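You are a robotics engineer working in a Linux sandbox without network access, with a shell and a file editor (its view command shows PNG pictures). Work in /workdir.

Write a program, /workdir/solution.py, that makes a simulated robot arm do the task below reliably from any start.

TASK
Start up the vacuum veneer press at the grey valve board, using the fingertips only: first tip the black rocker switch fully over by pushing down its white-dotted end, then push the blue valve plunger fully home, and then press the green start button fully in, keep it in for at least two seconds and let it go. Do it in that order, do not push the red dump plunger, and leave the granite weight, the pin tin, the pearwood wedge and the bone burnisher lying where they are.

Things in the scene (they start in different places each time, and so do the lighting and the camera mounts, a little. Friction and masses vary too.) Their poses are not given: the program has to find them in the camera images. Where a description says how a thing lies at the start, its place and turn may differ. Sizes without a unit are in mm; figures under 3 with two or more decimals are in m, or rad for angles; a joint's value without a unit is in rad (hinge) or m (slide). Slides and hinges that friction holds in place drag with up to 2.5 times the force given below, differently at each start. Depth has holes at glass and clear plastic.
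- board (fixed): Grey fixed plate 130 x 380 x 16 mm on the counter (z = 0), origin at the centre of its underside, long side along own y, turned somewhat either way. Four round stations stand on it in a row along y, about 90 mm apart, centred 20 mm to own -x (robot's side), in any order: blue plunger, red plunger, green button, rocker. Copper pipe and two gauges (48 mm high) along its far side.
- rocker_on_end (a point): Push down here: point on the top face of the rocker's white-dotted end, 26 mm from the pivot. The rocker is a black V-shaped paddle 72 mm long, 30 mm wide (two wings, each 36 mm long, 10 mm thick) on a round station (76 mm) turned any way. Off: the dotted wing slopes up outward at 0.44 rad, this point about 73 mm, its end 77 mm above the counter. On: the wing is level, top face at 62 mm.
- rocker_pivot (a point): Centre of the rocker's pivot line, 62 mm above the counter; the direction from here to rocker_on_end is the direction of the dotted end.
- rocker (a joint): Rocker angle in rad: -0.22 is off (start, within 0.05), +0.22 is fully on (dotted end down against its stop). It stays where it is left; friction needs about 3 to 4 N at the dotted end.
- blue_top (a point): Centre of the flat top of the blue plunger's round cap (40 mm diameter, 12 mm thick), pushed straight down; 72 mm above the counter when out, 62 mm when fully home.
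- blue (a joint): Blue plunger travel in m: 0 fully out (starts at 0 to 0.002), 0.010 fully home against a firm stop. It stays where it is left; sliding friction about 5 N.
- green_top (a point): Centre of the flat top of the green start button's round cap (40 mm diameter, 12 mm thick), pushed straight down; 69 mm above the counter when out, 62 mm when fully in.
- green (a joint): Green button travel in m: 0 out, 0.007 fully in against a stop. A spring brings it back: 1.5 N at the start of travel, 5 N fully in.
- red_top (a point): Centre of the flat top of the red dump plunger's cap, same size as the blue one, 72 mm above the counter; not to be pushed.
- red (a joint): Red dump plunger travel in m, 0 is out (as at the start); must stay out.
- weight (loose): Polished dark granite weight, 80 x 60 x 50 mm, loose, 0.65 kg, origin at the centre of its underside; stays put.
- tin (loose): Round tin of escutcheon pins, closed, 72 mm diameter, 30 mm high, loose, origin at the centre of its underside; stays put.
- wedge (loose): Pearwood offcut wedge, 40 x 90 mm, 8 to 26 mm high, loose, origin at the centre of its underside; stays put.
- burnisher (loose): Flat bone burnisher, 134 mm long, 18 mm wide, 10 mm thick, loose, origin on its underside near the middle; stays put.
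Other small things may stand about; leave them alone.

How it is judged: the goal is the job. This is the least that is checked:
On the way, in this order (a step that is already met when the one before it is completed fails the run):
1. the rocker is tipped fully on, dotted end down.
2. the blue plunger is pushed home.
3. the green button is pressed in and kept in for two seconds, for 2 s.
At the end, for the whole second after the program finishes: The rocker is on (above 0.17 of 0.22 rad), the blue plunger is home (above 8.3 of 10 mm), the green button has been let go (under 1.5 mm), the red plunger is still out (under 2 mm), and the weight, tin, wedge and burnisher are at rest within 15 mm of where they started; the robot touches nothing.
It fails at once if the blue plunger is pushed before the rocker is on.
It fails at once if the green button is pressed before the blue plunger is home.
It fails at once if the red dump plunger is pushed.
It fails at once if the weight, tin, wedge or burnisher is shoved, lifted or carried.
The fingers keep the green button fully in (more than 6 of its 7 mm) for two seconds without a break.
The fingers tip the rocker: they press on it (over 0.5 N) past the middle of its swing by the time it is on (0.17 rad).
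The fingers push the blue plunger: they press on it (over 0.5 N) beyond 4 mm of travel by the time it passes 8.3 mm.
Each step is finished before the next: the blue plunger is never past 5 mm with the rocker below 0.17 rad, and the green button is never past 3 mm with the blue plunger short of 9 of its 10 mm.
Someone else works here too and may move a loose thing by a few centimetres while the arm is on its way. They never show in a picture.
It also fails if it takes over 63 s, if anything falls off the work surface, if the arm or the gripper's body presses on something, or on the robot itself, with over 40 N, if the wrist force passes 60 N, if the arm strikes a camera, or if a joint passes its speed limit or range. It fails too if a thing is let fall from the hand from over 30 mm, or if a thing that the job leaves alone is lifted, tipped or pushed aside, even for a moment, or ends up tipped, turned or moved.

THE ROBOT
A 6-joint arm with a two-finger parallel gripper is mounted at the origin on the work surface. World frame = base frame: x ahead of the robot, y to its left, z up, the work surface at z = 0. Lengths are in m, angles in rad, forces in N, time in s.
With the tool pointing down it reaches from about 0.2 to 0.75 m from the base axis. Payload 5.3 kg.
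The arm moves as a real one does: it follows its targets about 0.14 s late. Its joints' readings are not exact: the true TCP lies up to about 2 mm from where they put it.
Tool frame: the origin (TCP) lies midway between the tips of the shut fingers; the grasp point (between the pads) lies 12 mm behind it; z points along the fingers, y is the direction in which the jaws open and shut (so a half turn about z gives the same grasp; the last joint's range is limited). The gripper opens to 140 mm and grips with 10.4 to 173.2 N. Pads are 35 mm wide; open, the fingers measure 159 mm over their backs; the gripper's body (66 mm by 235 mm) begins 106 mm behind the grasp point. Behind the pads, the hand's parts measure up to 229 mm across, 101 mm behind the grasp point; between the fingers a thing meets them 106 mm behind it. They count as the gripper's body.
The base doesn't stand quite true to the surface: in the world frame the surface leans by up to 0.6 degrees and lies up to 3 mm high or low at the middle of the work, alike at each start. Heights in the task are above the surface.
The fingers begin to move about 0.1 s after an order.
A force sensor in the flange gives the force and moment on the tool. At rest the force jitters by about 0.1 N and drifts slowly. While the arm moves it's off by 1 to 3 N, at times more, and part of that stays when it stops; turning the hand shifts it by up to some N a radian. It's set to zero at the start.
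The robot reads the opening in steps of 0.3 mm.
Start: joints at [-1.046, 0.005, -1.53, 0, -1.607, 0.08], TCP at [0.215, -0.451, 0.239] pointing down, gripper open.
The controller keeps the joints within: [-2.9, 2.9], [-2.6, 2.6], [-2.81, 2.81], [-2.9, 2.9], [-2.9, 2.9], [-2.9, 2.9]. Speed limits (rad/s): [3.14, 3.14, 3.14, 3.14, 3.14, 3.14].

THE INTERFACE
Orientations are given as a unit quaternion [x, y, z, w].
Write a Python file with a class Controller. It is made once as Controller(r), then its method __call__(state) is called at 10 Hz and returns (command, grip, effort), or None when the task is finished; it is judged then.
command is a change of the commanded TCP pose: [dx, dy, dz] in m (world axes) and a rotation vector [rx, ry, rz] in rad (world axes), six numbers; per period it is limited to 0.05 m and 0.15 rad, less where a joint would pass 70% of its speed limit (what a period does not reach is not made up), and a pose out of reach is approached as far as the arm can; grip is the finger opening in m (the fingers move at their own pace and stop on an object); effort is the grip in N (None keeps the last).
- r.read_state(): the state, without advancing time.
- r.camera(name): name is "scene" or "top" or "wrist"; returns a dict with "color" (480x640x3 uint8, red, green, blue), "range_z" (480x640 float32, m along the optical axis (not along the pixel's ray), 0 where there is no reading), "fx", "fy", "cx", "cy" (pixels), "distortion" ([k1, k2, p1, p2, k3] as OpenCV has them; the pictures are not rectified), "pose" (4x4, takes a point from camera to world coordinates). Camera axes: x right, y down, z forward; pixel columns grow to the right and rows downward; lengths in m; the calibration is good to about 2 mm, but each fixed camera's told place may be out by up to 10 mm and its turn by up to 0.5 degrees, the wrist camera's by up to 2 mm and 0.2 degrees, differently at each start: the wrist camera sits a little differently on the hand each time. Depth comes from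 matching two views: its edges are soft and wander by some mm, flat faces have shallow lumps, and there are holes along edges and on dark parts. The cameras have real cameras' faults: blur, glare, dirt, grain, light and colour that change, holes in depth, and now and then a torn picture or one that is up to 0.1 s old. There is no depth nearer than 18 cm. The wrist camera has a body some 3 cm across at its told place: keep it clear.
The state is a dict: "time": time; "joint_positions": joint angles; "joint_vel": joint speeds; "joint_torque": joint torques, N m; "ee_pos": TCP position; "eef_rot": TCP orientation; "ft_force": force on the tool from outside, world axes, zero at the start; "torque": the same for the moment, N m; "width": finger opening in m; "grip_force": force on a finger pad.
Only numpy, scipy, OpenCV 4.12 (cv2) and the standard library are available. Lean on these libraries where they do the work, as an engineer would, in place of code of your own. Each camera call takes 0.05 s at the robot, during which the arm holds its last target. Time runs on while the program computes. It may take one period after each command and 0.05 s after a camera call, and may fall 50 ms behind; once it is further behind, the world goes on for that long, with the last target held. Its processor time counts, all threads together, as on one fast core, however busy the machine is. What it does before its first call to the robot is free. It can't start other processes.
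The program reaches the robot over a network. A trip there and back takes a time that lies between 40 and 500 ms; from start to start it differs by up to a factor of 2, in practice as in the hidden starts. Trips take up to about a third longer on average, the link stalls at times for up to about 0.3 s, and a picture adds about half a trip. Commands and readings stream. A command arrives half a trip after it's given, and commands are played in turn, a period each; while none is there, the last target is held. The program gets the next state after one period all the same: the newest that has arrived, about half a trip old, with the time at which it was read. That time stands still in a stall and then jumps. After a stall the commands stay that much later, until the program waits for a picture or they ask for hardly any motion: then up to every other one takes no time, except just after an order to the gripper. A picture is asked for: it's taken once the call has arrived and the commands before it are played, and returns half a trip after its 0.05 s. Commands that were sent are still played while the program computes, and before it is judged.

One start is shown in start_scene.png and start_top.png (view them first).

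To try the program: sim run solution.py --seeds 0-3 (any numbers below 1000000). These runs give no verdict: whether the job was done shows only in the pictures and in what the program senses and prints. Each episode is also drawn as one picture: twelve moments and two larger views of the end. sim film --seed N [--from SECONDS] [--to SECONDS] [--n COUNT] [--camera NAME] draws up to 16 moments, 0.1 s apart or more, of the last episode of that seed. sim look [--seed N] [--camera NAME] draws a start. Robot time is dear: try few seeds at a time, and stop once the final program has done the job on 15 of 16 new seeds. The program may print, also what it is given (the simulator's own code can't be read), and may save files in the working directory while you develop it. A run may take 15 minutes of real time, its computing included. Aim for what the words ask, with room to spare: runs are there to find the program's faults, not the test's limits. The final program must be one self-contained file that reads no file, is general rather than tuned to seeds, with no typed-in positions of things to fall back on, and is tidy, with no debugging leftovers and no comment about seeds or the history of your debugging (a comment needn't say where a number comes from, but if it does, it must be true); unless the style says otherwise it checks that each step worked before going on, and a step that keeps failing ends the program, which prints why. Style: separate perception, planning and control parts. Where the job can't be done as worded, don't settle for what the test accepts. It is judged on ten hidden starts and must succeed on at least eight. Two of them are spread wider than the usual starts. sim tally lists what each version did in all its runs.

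View /workdir/start_scene.png

View /workdir/start_top.png

```bash
cd /workdir; ls -la; sim --help; sim run --help; sim look --help; sim film --help; nproc
```

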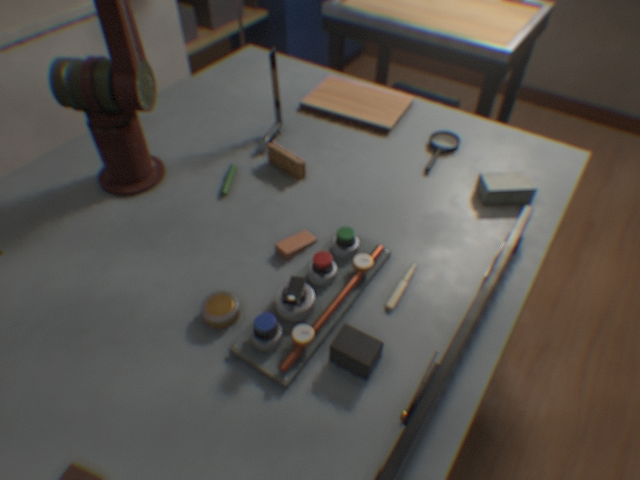

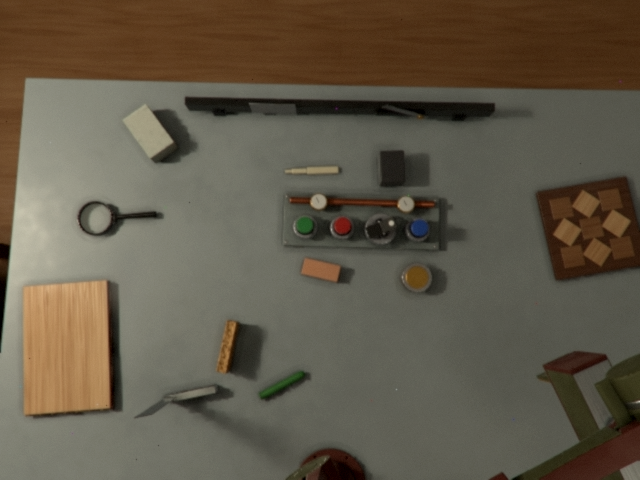

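```text
total 748
drwxr-xr-x  3 agent agent   4096 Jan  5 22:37 .
drwxr-xr-x 23 root  root    4096 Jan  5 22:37 ..
drwxr-xr-x  2 agent agent   4096 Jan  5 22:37 pics
-rw-r--r--  1 agent agent 378787 Jan  1  1970 start_scene.png
-rw-r--r--  1 agent agent 370590 Jan  1  1970 start_top.png
usage: sim [-h] {run,look,film,tally} ...

positional arguments:
  {run,look,film,tally}

options:
  -h, --help            show this help message and exit
usage: sim run [-h] [--seeds SEEDS] [--film] program

positional arguments:
  program

options:
  -h, --help     show this help message and exit
  --seeds SEEDS
  --film
usage: sim look [-h] [--seed SEED] [--camera CAMERA]

options:
  -h, --help       show this help message and exit
  --seed SEED
  --camera CAMERA
usage: sim film [-h] [--seed SEED] [--from START] [--to STOP] [--n N]
                [--camera CAMERA]

options:
  -h, --help       show this help message and exit
  --seed SEED
  --from START
  --to STOP
  --n N
  --camera CAMERA
4
```

```bash
cd /workdir; ls -la . pics; sim tally; for s in 1 2 3; do sim look --seed $s --camera top; done; sim look --seed 1 --camera wrist; python3 -c "import cv2,scipy;print(cv2.__version__,scipy.__version__)"; python3 -c "import matplotlib"
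```

```text
.:
total 748
drwxr-xr-x  3 agent agent   4096 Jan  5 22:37 .
drwxr-xr-x 23 root  root    4096 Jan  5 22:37 ..
drwxr-xr-x  2 agent agent   4096 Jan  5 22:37 pics
-rw-r--r--  1 agent agent 378787 Jan  1  1970 start_scene.png
-rw-r--r--  1 agent agent 370590 Jan  1  1970 start_top.png

pics:
total 8
drwxr-xr-x 2 agent agent 4096 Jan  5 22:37 .
drwxr-xr-x 3 agent agent 4096 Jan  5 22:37 ..
no runs yet
picture: /workdir/pics/look_1.png
picture: /workdir/pics/look_2.png
picture: /workdir/pics/look_3.png
picture: /workdir/pics/look_4.png
4.12.0 1.16.1
Traceback (most recent call last):
  File "<string>", line 1, in <module>
    import matplotlib
ModuleNotFoundError: No module named 'matplotlib'
```

```bash
cd /workdir; python3 -c "
import cv2,numpy as np
a=[cv2.imread(f'pics/look_{i}.png') for i in range(1,5)]
print([x.shape for x in a])
cv2.imwrite('m.png',np.vstack([np.hstack(a[:2]),np.hstack(a[2:])]))"
```

View /workdir/m.png

```text
[(480, 640, 3), (480, 640, 3), (480, 640, 3), (480, 640, 3)]
```

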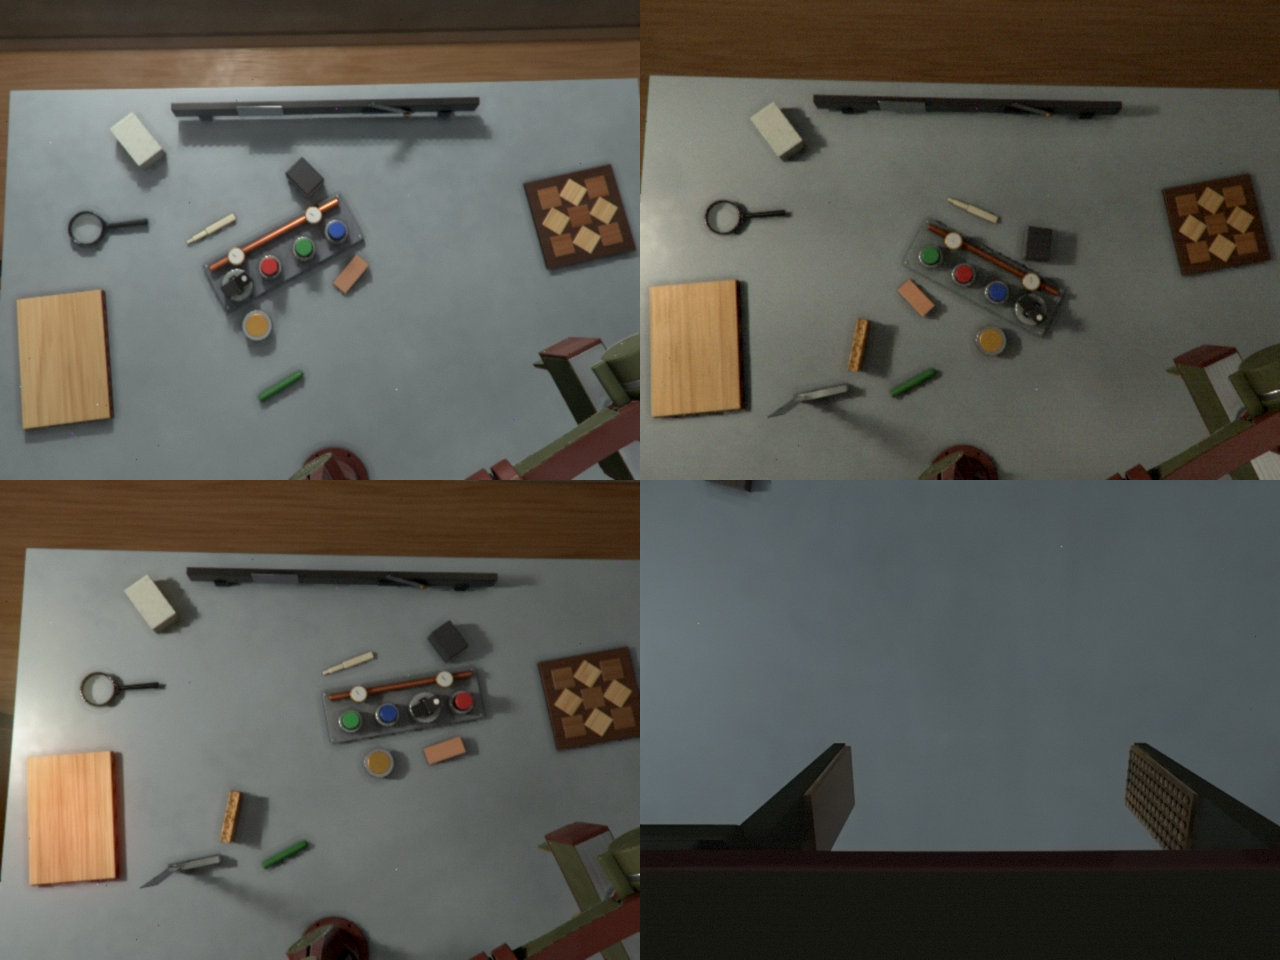

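```bash
cd /workdir; mkdir -p data; cat > probe.py <<'E'
import numpy as np, pickle, time
np.set_printoptions(precision=4,suppress=True)
class Controller:
    def __init__(s,r):
        s.r=r; s.g=s.run()
    def __call__(s,st):
        s.st=st
        return next(s.g,None)
    def run(s):
        print(s.st)
        d={}
        for n in('top','scene','wrist'):
            d[n]=s.r.camera(n); print(n,s.r.read_state()['time'],{k:v for k,v in d[n].items() if k not in('color','range_z')})
        d['st']=s.st
        for i in range(20):
            yield [0,0,0.01 if i<5 else 0,0,0,0],0,40
            print(s.st['time'],s.st['ee_pos'],s.st['width'],s.st['ft_force'],s.st['grip_force'])
        d['w2']=s.r.camera('wrist')
        pickle.dump(d,open('data/p%d.pkl'%(int(d['top']['color'].sum())%100000),'wb'))
E
sim run probe.py --seeds 0-1; ls data
```

```text
seed 0: ran (4.03 s)
  peaks (forces smoothed over 0.04 s; joint_speed as a share of its limit): {'wrist_N': 1.88, 'joint_speed': 0.07}
  printed:
    {'time': 0.0, 'joint_positions': array([-1.0458,  0.0056, -1.5302,  0.0002, -1.6067,  0.0802]), 'joint_vel': array([ 0.0013, -0.0009, -0.0024, -0.0009, -0.0024, -0.    ]), 'joint_torque': array([ -0.1765, -28.8083,  34.3215,  -1.6812,  -0.0427,   0.0031]), 'ee_pos': array([ 0.2151, -0.4511,  0.238 ]), 'eef_rot': array([ 0.8457, -0.5337, -0.0004, -0.0003]), 'ft_force': array([0., 0., 0.]), 'torque': array([-0.0001, -0.0012,  0.0007]), 'grip_force': 0.0, 'width': 0.14041499999999998}
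    top 0.1417 {'fx': 612.4, 'fy': 612.4, 'cx': 319.5, 'cy': 236.96666666666667, 'distortion': array([0.0297, 0.    , 0.    , 0.    , 0.    ]), 'pose': array([[-0.0102, -0.9909,  0.1345,  0.3814],
           [-0.9999,  0.0097, -0.004 ,  0.0206],
           [ 0.0027, -0.1345, -0.9909,  1.4817],
           [ 0.    ,  0.    ,  0.    ,  1.    ]])}
    scene 0.325 {'fx': 462.02, 'fy': 462.15999999999997, 'cx': 323.15333333333336, 'cy': 241.62666666666667, 'distortion': array([ 0.0059, -0.0444, -0.0001, -0.0001,  0.03  ]), 'pose': array([[ 0.8408,  0.4109, -0.3523,  0.8975],
           [ 0.5413, -0.6294,  0.5576, -0.5095],
           [ 0.0074, -0.6596, -0.7516,  0.7978],
           [ 0.    ,  0.    ,  0.    ,  1.    ]])}
    wrist 0.5 {'fx': 432.8533333333333, 'fy': 434.0, 'cx': 319.5, 'cy': 239.5, 'distortion': array([-0.0665,  0.06  ,  0.    ,  0.    ,  0.    ]), 'pose': array([[-0.9026, -0.4165, -0.1088,  0.2657],
           [-0.4305,  0.8738,  0.2261, -0.5184],
           [ 0.0009,  0.2509, -0.968 ,  0.4469],
           [ 0.    ,  0.    ,  0.    ,  1.    ]])}
    0.6 [ 0.2151 -0.4511  0.238 ] 0.14041499999999998 [-0.0162 -0.2367  0.0117] 0.0
    0.7 [ 0.2155 -0.4519  0.2392] 0.14007 [-0.2265 -1.0415 -2.367 ] 0.0
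    0.8 [ 0.2157 -0.4522  0.247 ] 0.11936999999999999 [-0.5575  0.6919 -1.3413] 0.0
    0.9 [ 0.2156 -0.452   0.2575] 0.090735 [-0.3802  0.0921 -1.1599] 0.0
    1.0 [ 0.2155 -0.4519  0.2682] 0.060719999999999996 [-0.0318  0.5169 -1.0518] 0.0
    1.1 [ 0.2154 -0.4517  0.2779] 0.030705 [-0.235   0.1148 -0.8866] 0.0
    1.2 [ 0.2154 -0.4517  0.286 ] 0.00552 [0.5406 1.0083 0.6181] 0.0
    1.3 [ 0.2154 -0.4516  0.2884] 0.00069 [-0.3683 -0.2994  0.5324] 0.0
    1.4 [ 0.2152 -0.4514  0.2885] 0.000345 [-0.1753  0.3788 -0.4177] 0.0
    1.5 [ 0.2152 -0.4513  0.2883] 0.000345 [-0.2034  0.2859 -0.3352] 0.0
    1.6 [ 0.2152 -0.4513  0.2883] 0.000345 [-0.1809  0.4086 -0.3985] 0.0
    1.7 [ 0.2152 -0.4513  0.2883] 0.000345 [-0.0126  0.172  -0.2641] 0.0
    1.8 [ 0.2152 -0.4513  0.2884] 0.000345 [ 0.0988  0.2769 -0.3579] 0.0
    1.9 [ 0.2152 -0.4513  0.2884] 0.000345 [ 0.1892  0.4643 -0.362 ] 0.0
    2.0 [ 0.2152 -0.4513  0.2884] 0.000345 [ 0.1344  0.1983 -0.2687] 0.0
    2.1 [ 0.2152 -0.4513  0.2884] 0.000345 [ 0.1484  0.3222 -0.4601] 0.0
    2.2 [ 0.2152 -0.4513  0.2884] 0.000345 [ 0.0127  0.425  -0.5379] 0.0
    2.3 [ 0.2152 -0.4513  0.2884] 0.000345 [ 0.0021  0.4715 -0.5624] 0.0
    2.4 [ 0.2152 -0.4513  0.2884] 0.000345 [ 0.0933  0.6033 -0.4901] 0.0
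    2.5 [ 0.2152 -0.4513  0.2884] 0.000345 [ 0.0352  0.3953 -0.3274] 0.0
seed 1: ran (3.85 s)
  peaks (forces smoothed over 0.04 s; joint_speed as a share of its limit): {'wrist_N': 1.89, 'joint_speed': 0.07}
  printed:
    {'time': 0.0, 'joint_positions': array([-1.0458,  0.0056, -1.5302,  0.0002, -1.6067,  0.0802]), 'joint_vel': array([-0.0005,  0.0004, -0.002 ,  0.0001,  0.0028,  0.0023]), 'joint_torque': array([ -0.1748, -28.8187,  34.3254,  -1.68  ,  -0.034 ,   0.0073]), 'ee_pos': array([ 0.2151, -0.4511,  0.238 ]), 'eef_rot': array([ 0.8457, -0.5337, -0.0004, -0.0003]), 'ft_force': array([0., 0., 0.]), 'torque': array([0.0141, 0.0094, 0.0053]), 'grip_force': 0.0, 'width': 0.14041499999999998}
    top 0.1083 {'fx': 612.4, 'fy': 612.4, 'cx': 319.5, 'cy': 236.96666666666667, 'distortion': array([0.0297, 0.    , 0.    , 0.    , 0.    ]), 'pose': array([[-0.0198, -0.9897,  0.142 ,  0.3588],
           [-0.9998,  0.0204,  0.0023,  0.0327],
           [-0.0052, -0.1419, -0.9899,  1.4993],
           [ 0.    ,  0.    ,  0.    ,  1.    ]])}
    scene 0.25 {'fx': 462.02, 'fy': 462.15999999999997, 'cx': 323.15333333333336, 'cy': 241.62666666666667, 'distortion': array([ 0.0059, -0.0444, -0.0001, -0.0001,  0.03  ]), 'pose': array([[ 0.8477,  0.392 , -0.3573,  0.9025],
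           [ 0.5302, -0.6069,  0.5921, -0.5298],
           [ 0.0153, -0.6914, -0.7223,  0.7557],
           [ 0.    ,  0.    ,  0.    ,  1.    ]])}
    wrist 0.3833 {'fx': 432.8533333333333, 'fy': 434.0, 'cx': 319.5, 'cy': 239.5, 'distortion': array([-0.0665,  0.06  ,  0.    ,  0.    ,  0.    ]), 'pose': array([[-0.9026, -0.4165, -0.1088,  0.2657],
           [-0.4305,  0.8738,  0.2261, -0.5184],
           [ 0.0009,  0.2509, -0.968 ,  0.4469],
           [ 0.    ,  0.    ,  0.    ,  1.    ]])}
    0.4833 [ 0.2151 -0.4511  0.238 ] 0.14041499999999998 [ 0.0145 -0.04   -0.058 ] 0.0
    0.5833 [ 0.2158 -0.4523  0.2412] 0.13558499999999998 [ 0.9242  0.5234 -1.489 ] 0.0
    0.6833 [ 0.2157 -0.4521  0.2503] 0.110055 [ 0.287   0.851  -1.4541] 0.0
    0.7833 [ 0.2156 -0.4519  0.2612] 0.08073 [ 0.1248  1.0479 -0.8197] 0.0
    0.8833 [ 0.2155 -0.4518  0.2715] 0.050714999999999996 [-0.1729  0.9564 -0.4344] 0.0
    0.9833 [ 0.2154 -0.4516  0.281 ] 0.0207 [0.3501 0.3828 0.6844] 0.0
    1.0833 [ 0.2154 -0.4517  0.2873] 0.00276 [0.1747 0.1619 1.2337] 0.0
    1.1833 [ 0.2153 -0.4515  0.2885] 0.000345 [0.5877 0.6549 0.0289] 0.0
    1.2833 [ 0.2152 -0.4513  0.2884] 0.000345 [0.6479 0.6401 0.1004] 0.0
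    1.3833 [ 0.2152 -0.4513  0.2883] 0.000345 [0.5766 0.5691 0.3543] 0.0
    1.4833 [ 0.2152 -0.4513  0.2883] 0.000345 [0.6712 0.2948 0.4615] 0.0
    1.5833 [ 0.2152 -0.4513  0.2884] 0.000345 [0.516  0.3848 0.4991] 0.0
    1.6833 [ 0.2152 -0.4513  0.2884] 0.000345 [0.56   0.3588 0.3705] 0.0
    1.7833 [ 0.2152 -0.4513  0.2884] 0.000345 [0.5795 0.408  0.311 ] 0.0
    1.8833 [ 0.2152 -0.4513  0.2884] 0.000345 [0.3633 0.4481 0.4927] 0.0
    1.9833 [ 0.2152 -0.4513  0.2884] 0.000345 [0.54   0.4113 0.4992] 0.0
    2.0833 [ 0.2152 -0.4513  0.2884] 0.000345 [0.6051 0.5526 0.4431] 0.0
    2.1833 [ 0.2152 -0.4513  0.2884] 0.000345 [0.4345 0.5269 0.2293] 0.0
    2.2833 [ 0.2152 -0.4513  0.2884] 0.000345 [0.6609 0.451  0.4098] 0.0
    2.3833 [ 0.2152 -0.4513  0.2884] 0.000345 [0.6268 0.3349 0.3273] 0.0
seed 0 drawn, picture: /workdir/pics/film_2_0.png
seed 1 drawn, picture: /workdir/pics/film_2_1.png
2 run
p38530.pkl
p50151.pkl
```

```bash
cd /workdir; cat > v.py <<'E'
import pickle,glob,cv2,numpy as np
def cloud(c):
    K=np.array([[c['fx'],0,c['cx']],[0,c['fy'],c['cy']],[0,0,1]])
    uv=np.stack(np.meshgrid(np.arange(640.),np.arange(480.)),-1).reshape(-1,1,2)
    n=cv2.undistortPoints(uv,K,c['distortion']).reshape(480,640,2)
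    r=np.dstack([n,np.ones((480,640))])
    P=(r*c['range_z'][...,None])@c['pose'][:3,:3].T+c['pose'][:3,3]
    P[c['range_z']==0]=np.nan
    return P
def hm(P,m):
    h=cv2.applyColorMap(np.clip(np.nan_to_num(P[...,2]+0.02)/m*255,0,255).astype('u1'),cv2.COLORMAP_TURBO);h[np.isnan(P[...,2])]=0
    return h
if __name__=='__main__':
  rows=[]
  for f in glob.glob('data/p*.pkl'):
    d=pickle.load(open(f,'rb'));P=cloud(d['top'])
    print(np.nanpercentile(P[90:120,200:470,2],[90,99]), np.nanmax(P[370:420,130:230,2]))
    z=lambda a:cv2.resize(a[170:330,190:460],(640,480),interpolation=cv2.INTER_NEAREST)
    rows.append(np.hstack([hm(P,.3),z(hm(P,.12)),d['w2']['color'][...,::-1]]))
  cv2.imwrite('m.png',np.vstack(rows))
E
python3 v.py
```

View /workdir/m.png

```text
[0.07673045 0.09053431] 0.21047354195840628
[0.0714335  0.08410481] 0.009598927665376733
```

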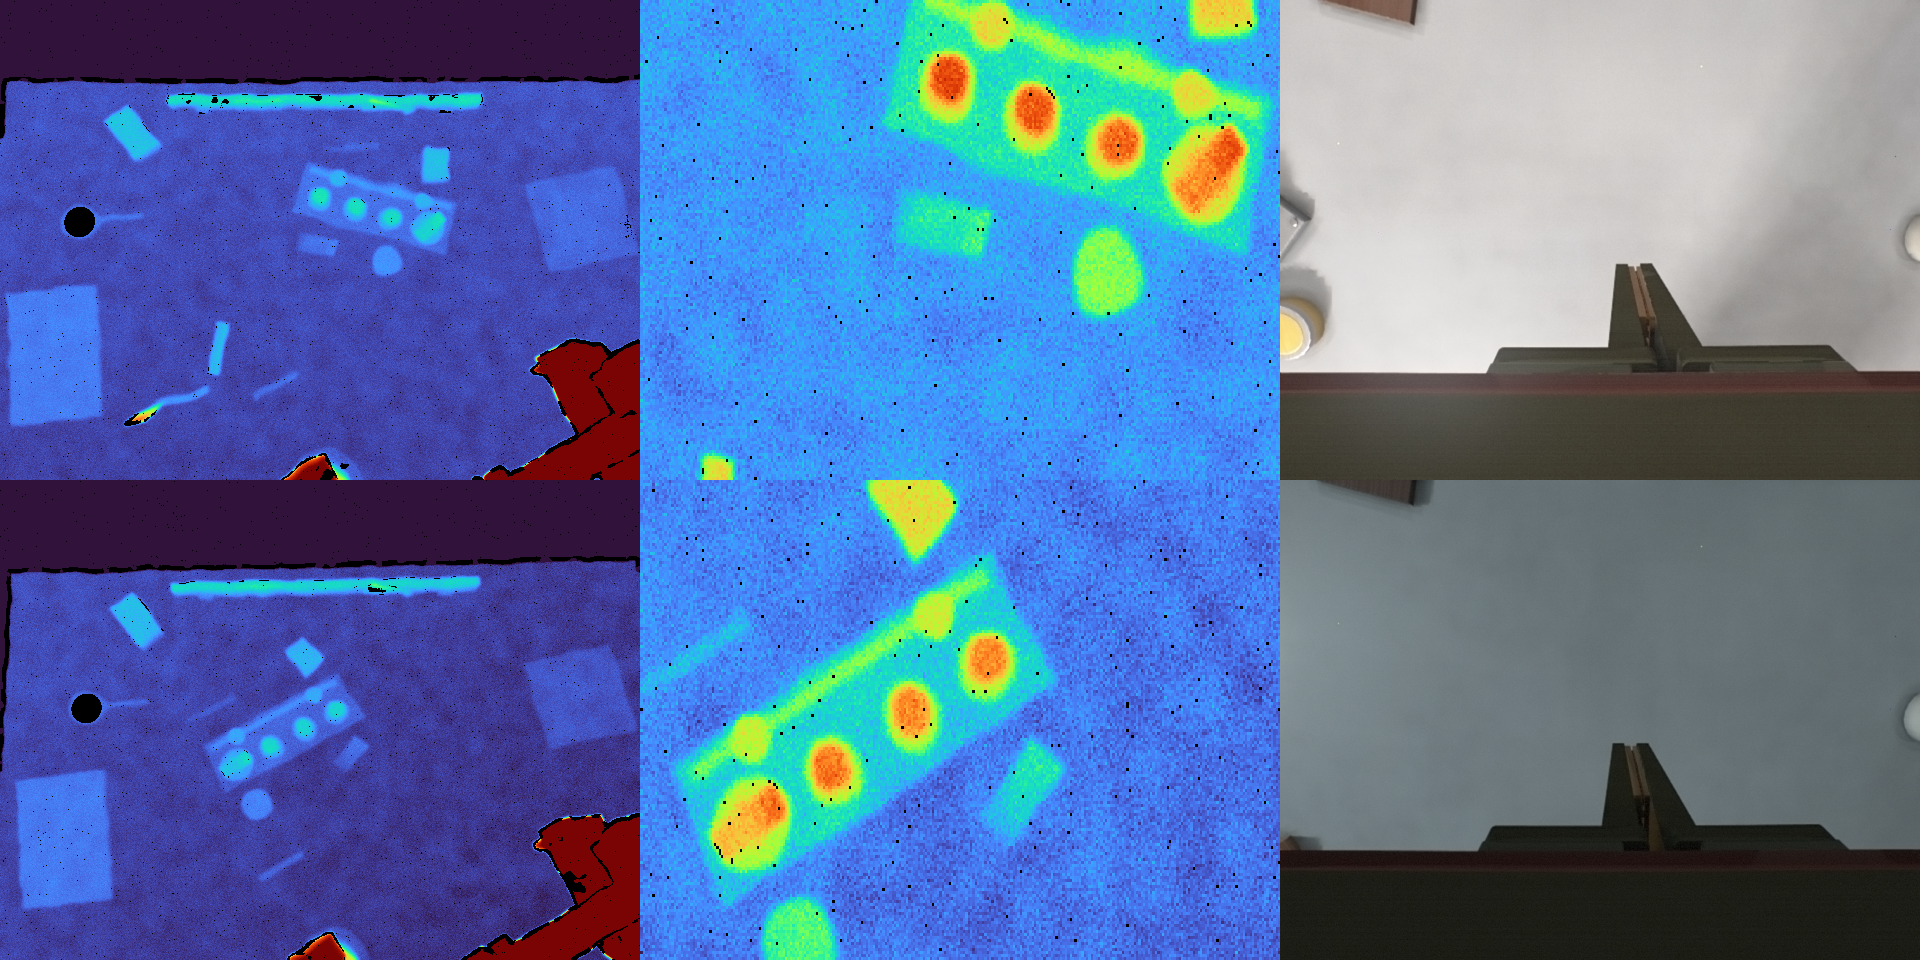

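```bash
cd /workdir; cat > per0.py <<'E'
import itertools
import cv2
import numpy as np
from scipy.spatial.transform import Rotation
CAP_TOP={"blue":0.072,"green":0.069,"red":0.072}
CAP_HUE={"blue":112,"green":68,"red":0}
class View:
    def __init__(self, shot):
        self.color = shot["color"]; self.pose=np.asarray(shot["pose"])
        self.K = np.array([[shot["fx"], 0, shot["cx"]], [0, shot["fy"], shot["cy"]], [0, 0, 1]])
        self.dist=np.asarray(shot["distortion"],float)
        depth=shot["range_z"]; h,w=depth.shape
        uv=np.mgrid[:h,:w][::-1].reshape(2,-1).T.astype(np.float32)
        n=cv2.undistortPoints(uv[:,None],self.K,self.dist).reshape(h,w,2)
        self.rays=np.dstack([n,np.ones((h,w))])@self.pose[:3,:3].T
        self.points=self.pose[:3,3]+self.rays*np.where(depth>0,depth,np.nan)[...,None]
        p=self.points[::6,::6].reshape(-1,3); p=p[np.abs(p[:,2])<0.04]
        A=np.c_[p[:,:2],np.ones(len(p))]; pl=np.array([0,0,np.median(p[:,2])])
        for tol in(0.012,0.008,0.005,0.004):
            k=np.abs(A@pl-p[:,2])<tol; pl=np.linalg.lstsq(A[k],p[k,2],rcond=None)[0]
        self.plane=pl
        self.height=self.points[...,2]-self.points[...,:2]@pl[:2]-pl[2]
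def caps(v):
    hsv=cv2.cvtColor(cv2.GaussianBlur(v.color,(3,3),0),cv2.COLOR_RGB2HSV).astype(int)
    out={}
    for n,h in CAP_HUE.items():
        m=(np.abs((hsv[...,0]-h+90)%180-90)<(10 if n=='red' else 20))&(hsv[...,1]>100)&(v.height>0.05)&(v.height<0.09)
        k,l,st,_=cv2.connectedComponentsWithStats(m.astype('u1'))
        i=1+np.argmax(st[1:,4]); out[n]=v.points[l==i].mean(0)
    return out
E
cat per0.py > probe.py; cat >> probe.py <<'E'
import pickle
np.set_printoptions(precision=4,suppress=True)
class Controller:
    def __init__(s,r):
        s.r=r; s.g=s.run()
    def __call__(s,st):
        s.st=st
        return next(s.g,None)
    def move(s,p,yaw):
        R=Rotation.from_euler('xz',[np.pi,yaw]); d=np.r_[p-s.p,(R*s.R.inv()).as_rotvec()]
        n=int(max(np.linalg.norm(d[:3])/0.025,np.linalg.norm(d[3:])/0.07,5))+1
        for f in np.diff((1-np.cos(np.linspace(0,np.pi,n+1)))/2): yield d*f,0,40
        s.p=p;s.R=R
        for i in range(5): yield np.zeros(6),0,40
        print(s.st['time'],s.st['ee_pos']-p,s.st['joint_positions'],s.st['ft_force'])
    def run(s):
        s.p=s.st['ee_pos'];s.R=Rotation.from_quat(s.st['eef_rot'])
        d={n:s.r.camera(n) for n in('top','scene')}
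        v=View(d['top']);c=caps(v);print(c,v.plane)
        P=np.array(list(c.values()))[:,:2];m=P.mean(0);u=np.linalg.svd(P-m)[2][0];u*=np.sign(u[1])
        t=np.sort((P-m)@u)
        cand=[m+u*x for x in(t[0]-.09,t[0]+.09,t[2]-.09,t[2]+.09) if np.abs(t-x).min()>.05]
        rk=max(cand,key=lambda q:((np.linalg.norm(v.points[...,:2]-q,axis=2)<.03)&(v.height>.05)).sum())
        mid=(P.sum(0)+rk)/4; x=np.array([u[1],-u[0]]); yaw=np.arctan2(x[1],x[0])
        yield from s.move(np.r_[mid-0.05*x,0.20],yaw)
        d['w1']=s.r.camera('wrist')
        yield from s.move(np.r_[rk-0.07*x,0.13],yaw)
        d['w2']=s.r.camera('wrist');d['rk']=rk
        for k in('w1','w2'): print(View(d[k]).plane)
        print(caps(View(d['w1'])))
        pickle.dump(d,open('data/q%d.pkl'%(int(d['top']['color'].sum())%100000),'wb'))
E
sim run probe.py --seeds 0-3; python3 -c "
from v import *
rows=[]
for f in sorted(glob.glob('data/q*')):
    d=pickle.load(open(f,'rb'));rows.append(np.hstack([d['w1']['color'][...,::-1],d['w2']['color'][...,::-1],hm(cloud(d['w2']),.11)])[:380])
cv2.imwrite('m.png',np.vstack(rows))"
```

View /workdir/m.png

```text
seed 0: stopped at 4.58 s: the program stopped with an error, or used up its computing time (4.58 s, 0.05 s of it while the program computed)
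  peaks (forces smoothed over 0.04 s; joint_speed as a share of its limit): {'wrist_N': 3.49, 'joint_speed': 0.24}
  printed:
    Traceback (most recent call last):
      File "/workdir/probe.py", line 38, in __call__
        return next(s.g,None)
      File "/workdir/probe.py", line 60, in run
        print(caps(View(d['w1'])))
              ~~~~^^^^^^^^^^^^^^^
      File "/workdir/probe.py", line 29, in caps
        i=1+np.argmax(st[1:,4]); out[n]=v.points[l==i].mean(0)
            ~~~~~~~~~^^^^^^^^^^
    ValueError: attempt to get argmax of an empty sequence
    {'blue': array([ 0.6432, -0.0724,  0.072 ]), 'green': array([ 0.6179, -0.1549,  0.0712]), 'red': array([0.6689, 0.0144, 0.0738])} [ 0.0077 -0.0003  0.    ]
    2.975 [ 0.0001 -0.0003  0.0005] [-0.1012  0.2354 -1.354   0.0002 -1.551   0.1924] [-7.2994 -1.7452 -0.4474]
    4.3583 [0.0006 0.0002 0.0005] [-0.3272  0.1986 -1.5387  0.0002 -1.4032 -0.0351] [-6.7871 -1.1564 -1.1938]
    [ 0.0067 -0.0003 -0.0004]
    [ 0.0066  0.0004 -0.0002]
seed 1: ran (6.19 s, 0.13 s of it while the program computed)
  peaks (forces smoothed over 0.04 s; joint_speed as a share of its limit): {'wrist_N': 3.02, 'joint_speed': 0.31}
  printed:
    {'blue': array([ 0.5806, -0.0044,  0.065 ]), 'green': array([0.5397, 0.0738, 0.0662]), 'red': array([0.4979, 0.1552, 0.0666])} [ 0.0071  0.0058 -0.0055]
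    3.3167 [-0.0001 -0.0004  0.0004] [ 0.2734 -0.0385 -1.6495  0.0002 -1.53   -0.2043] [0.9914 8.8471 0.2164]
    4.6583 [ 0.0004 -0.      0.0006] [ 0.5649 -0.1196 -1.8671  0.0002 -1.3931  0.0869] [ 1.0449  7.962  -0.4742]
    [ 0.0062 -0.0038 -0.0006]
    [ 0.0069 -0.0046 -0.0007]
    {'blue': array([ 0.5878, -0.0173,  0.0738]), 'green': array([0.5476, 0.06  , 0.0715]), 'red': array([0.5043, 0.1408, 0.0738])}
seed 2: stopped at 4.46 s: the program stopped with an error, or used up its computing time (4.46 s, 0.06 s of it while the program computed)
  peaks (forces smoothed over 0.04 s; joint_speed as a share of its limit): {'wrist_N': 3.14, 'joint_speed': 0.31}
  printed:
    Traceback (most recent call last):
      File "/workdir/probe.py", line 38, in __call__
        return next(s.g,None)
      File "/workdir/probe.py", line 60, in run
        print(caps(View(d['w1'])))
              ~~~~^^^^^^^^^^^^^^^
      File "/workdir/probe.py", line 29, in caps
        i=1+np.argmax(st[1:,4]); out[n]=v.points[l==i].mean(0)
            ~~~~~~~~~^^^^^^^^^^
    ValueError: attempt to get argmax of an empty sequence
    {'blue': array([ 0.4497, -0.0725,  0.0773]), 'green': array([0.5326, 0.0848, 0.074 ]), 'red': array([0.4902, 0.0072, 0.076 ])} [ 0.0131 -0.0006  0.0032]
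    2.8667 [-0.0004 -0.0001  0.0004] [ 0.0707 -0.1847 -1.7827  0.0002 -1.5432  0.5561] [0.1714 0.6007 0.3521]
    4.2417 [0.0008 0.0003 0.0007] [-0.2217 -0.3288 -2.0384  0.0002 -1.431   0.2626] [0.487  0.8652 0.6139]
    [ 0.0057 -0.0048 -0.0009]
    [ 0.0056 -0.0038 -0.0013]
seed 3: ran (5.68 s, 0.17 s of it while the program computed)
  peaks (forces smoothed over 0.04 s; joint_speed as a share of its limit): {'wrist_N': 2.62, 'joint_speed': 0.22}
  printed:
    {'blue': array([ 0.5628, -0.1244,  0.0778]), 'green': array([ 0.5448, -0.0377,  0.0753]), 'red': array([ 0.5959, -0.3017,  0.0766])} [ 0.0073 -0.0072  0.0057]
    2.7833 [-0.0002 -0.0005  0.0005] [-0.2585  0.1343 -1.4699  0.0002 -1.5367 -0.4484] [-2.7741 -0.3554 -1.0086]
    4.0583 [ 0.0004 -0.0003  0.0008] [-0.3463  0.1704 -1.5707  0.0002 -1.3991 -0.537 ] [-2.2269  0.3548 -0.7621]
    [ 0.0056 -0.0015  0.0004]
    [ 0.0056 -0.0011  0.0005]
    {'blue': array([ 0.5638, -0.1191,  0.0737]), 'green': array([ 0.5446, -0.0307,  0.0725]), 'red': array([ 0.5978, -0.2934,  0.0752])}
seed 0 drawn, picture: /workdir/pics/film_6_0.png
seed 1 drawn, picture: /workdir/pics/film_6_1.png
seed 2 drawn, picture: /workdir/pics/film_6_2.png
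seed 3 drawn, picture: /workdir/pics/film_6_3.png
4 run
```

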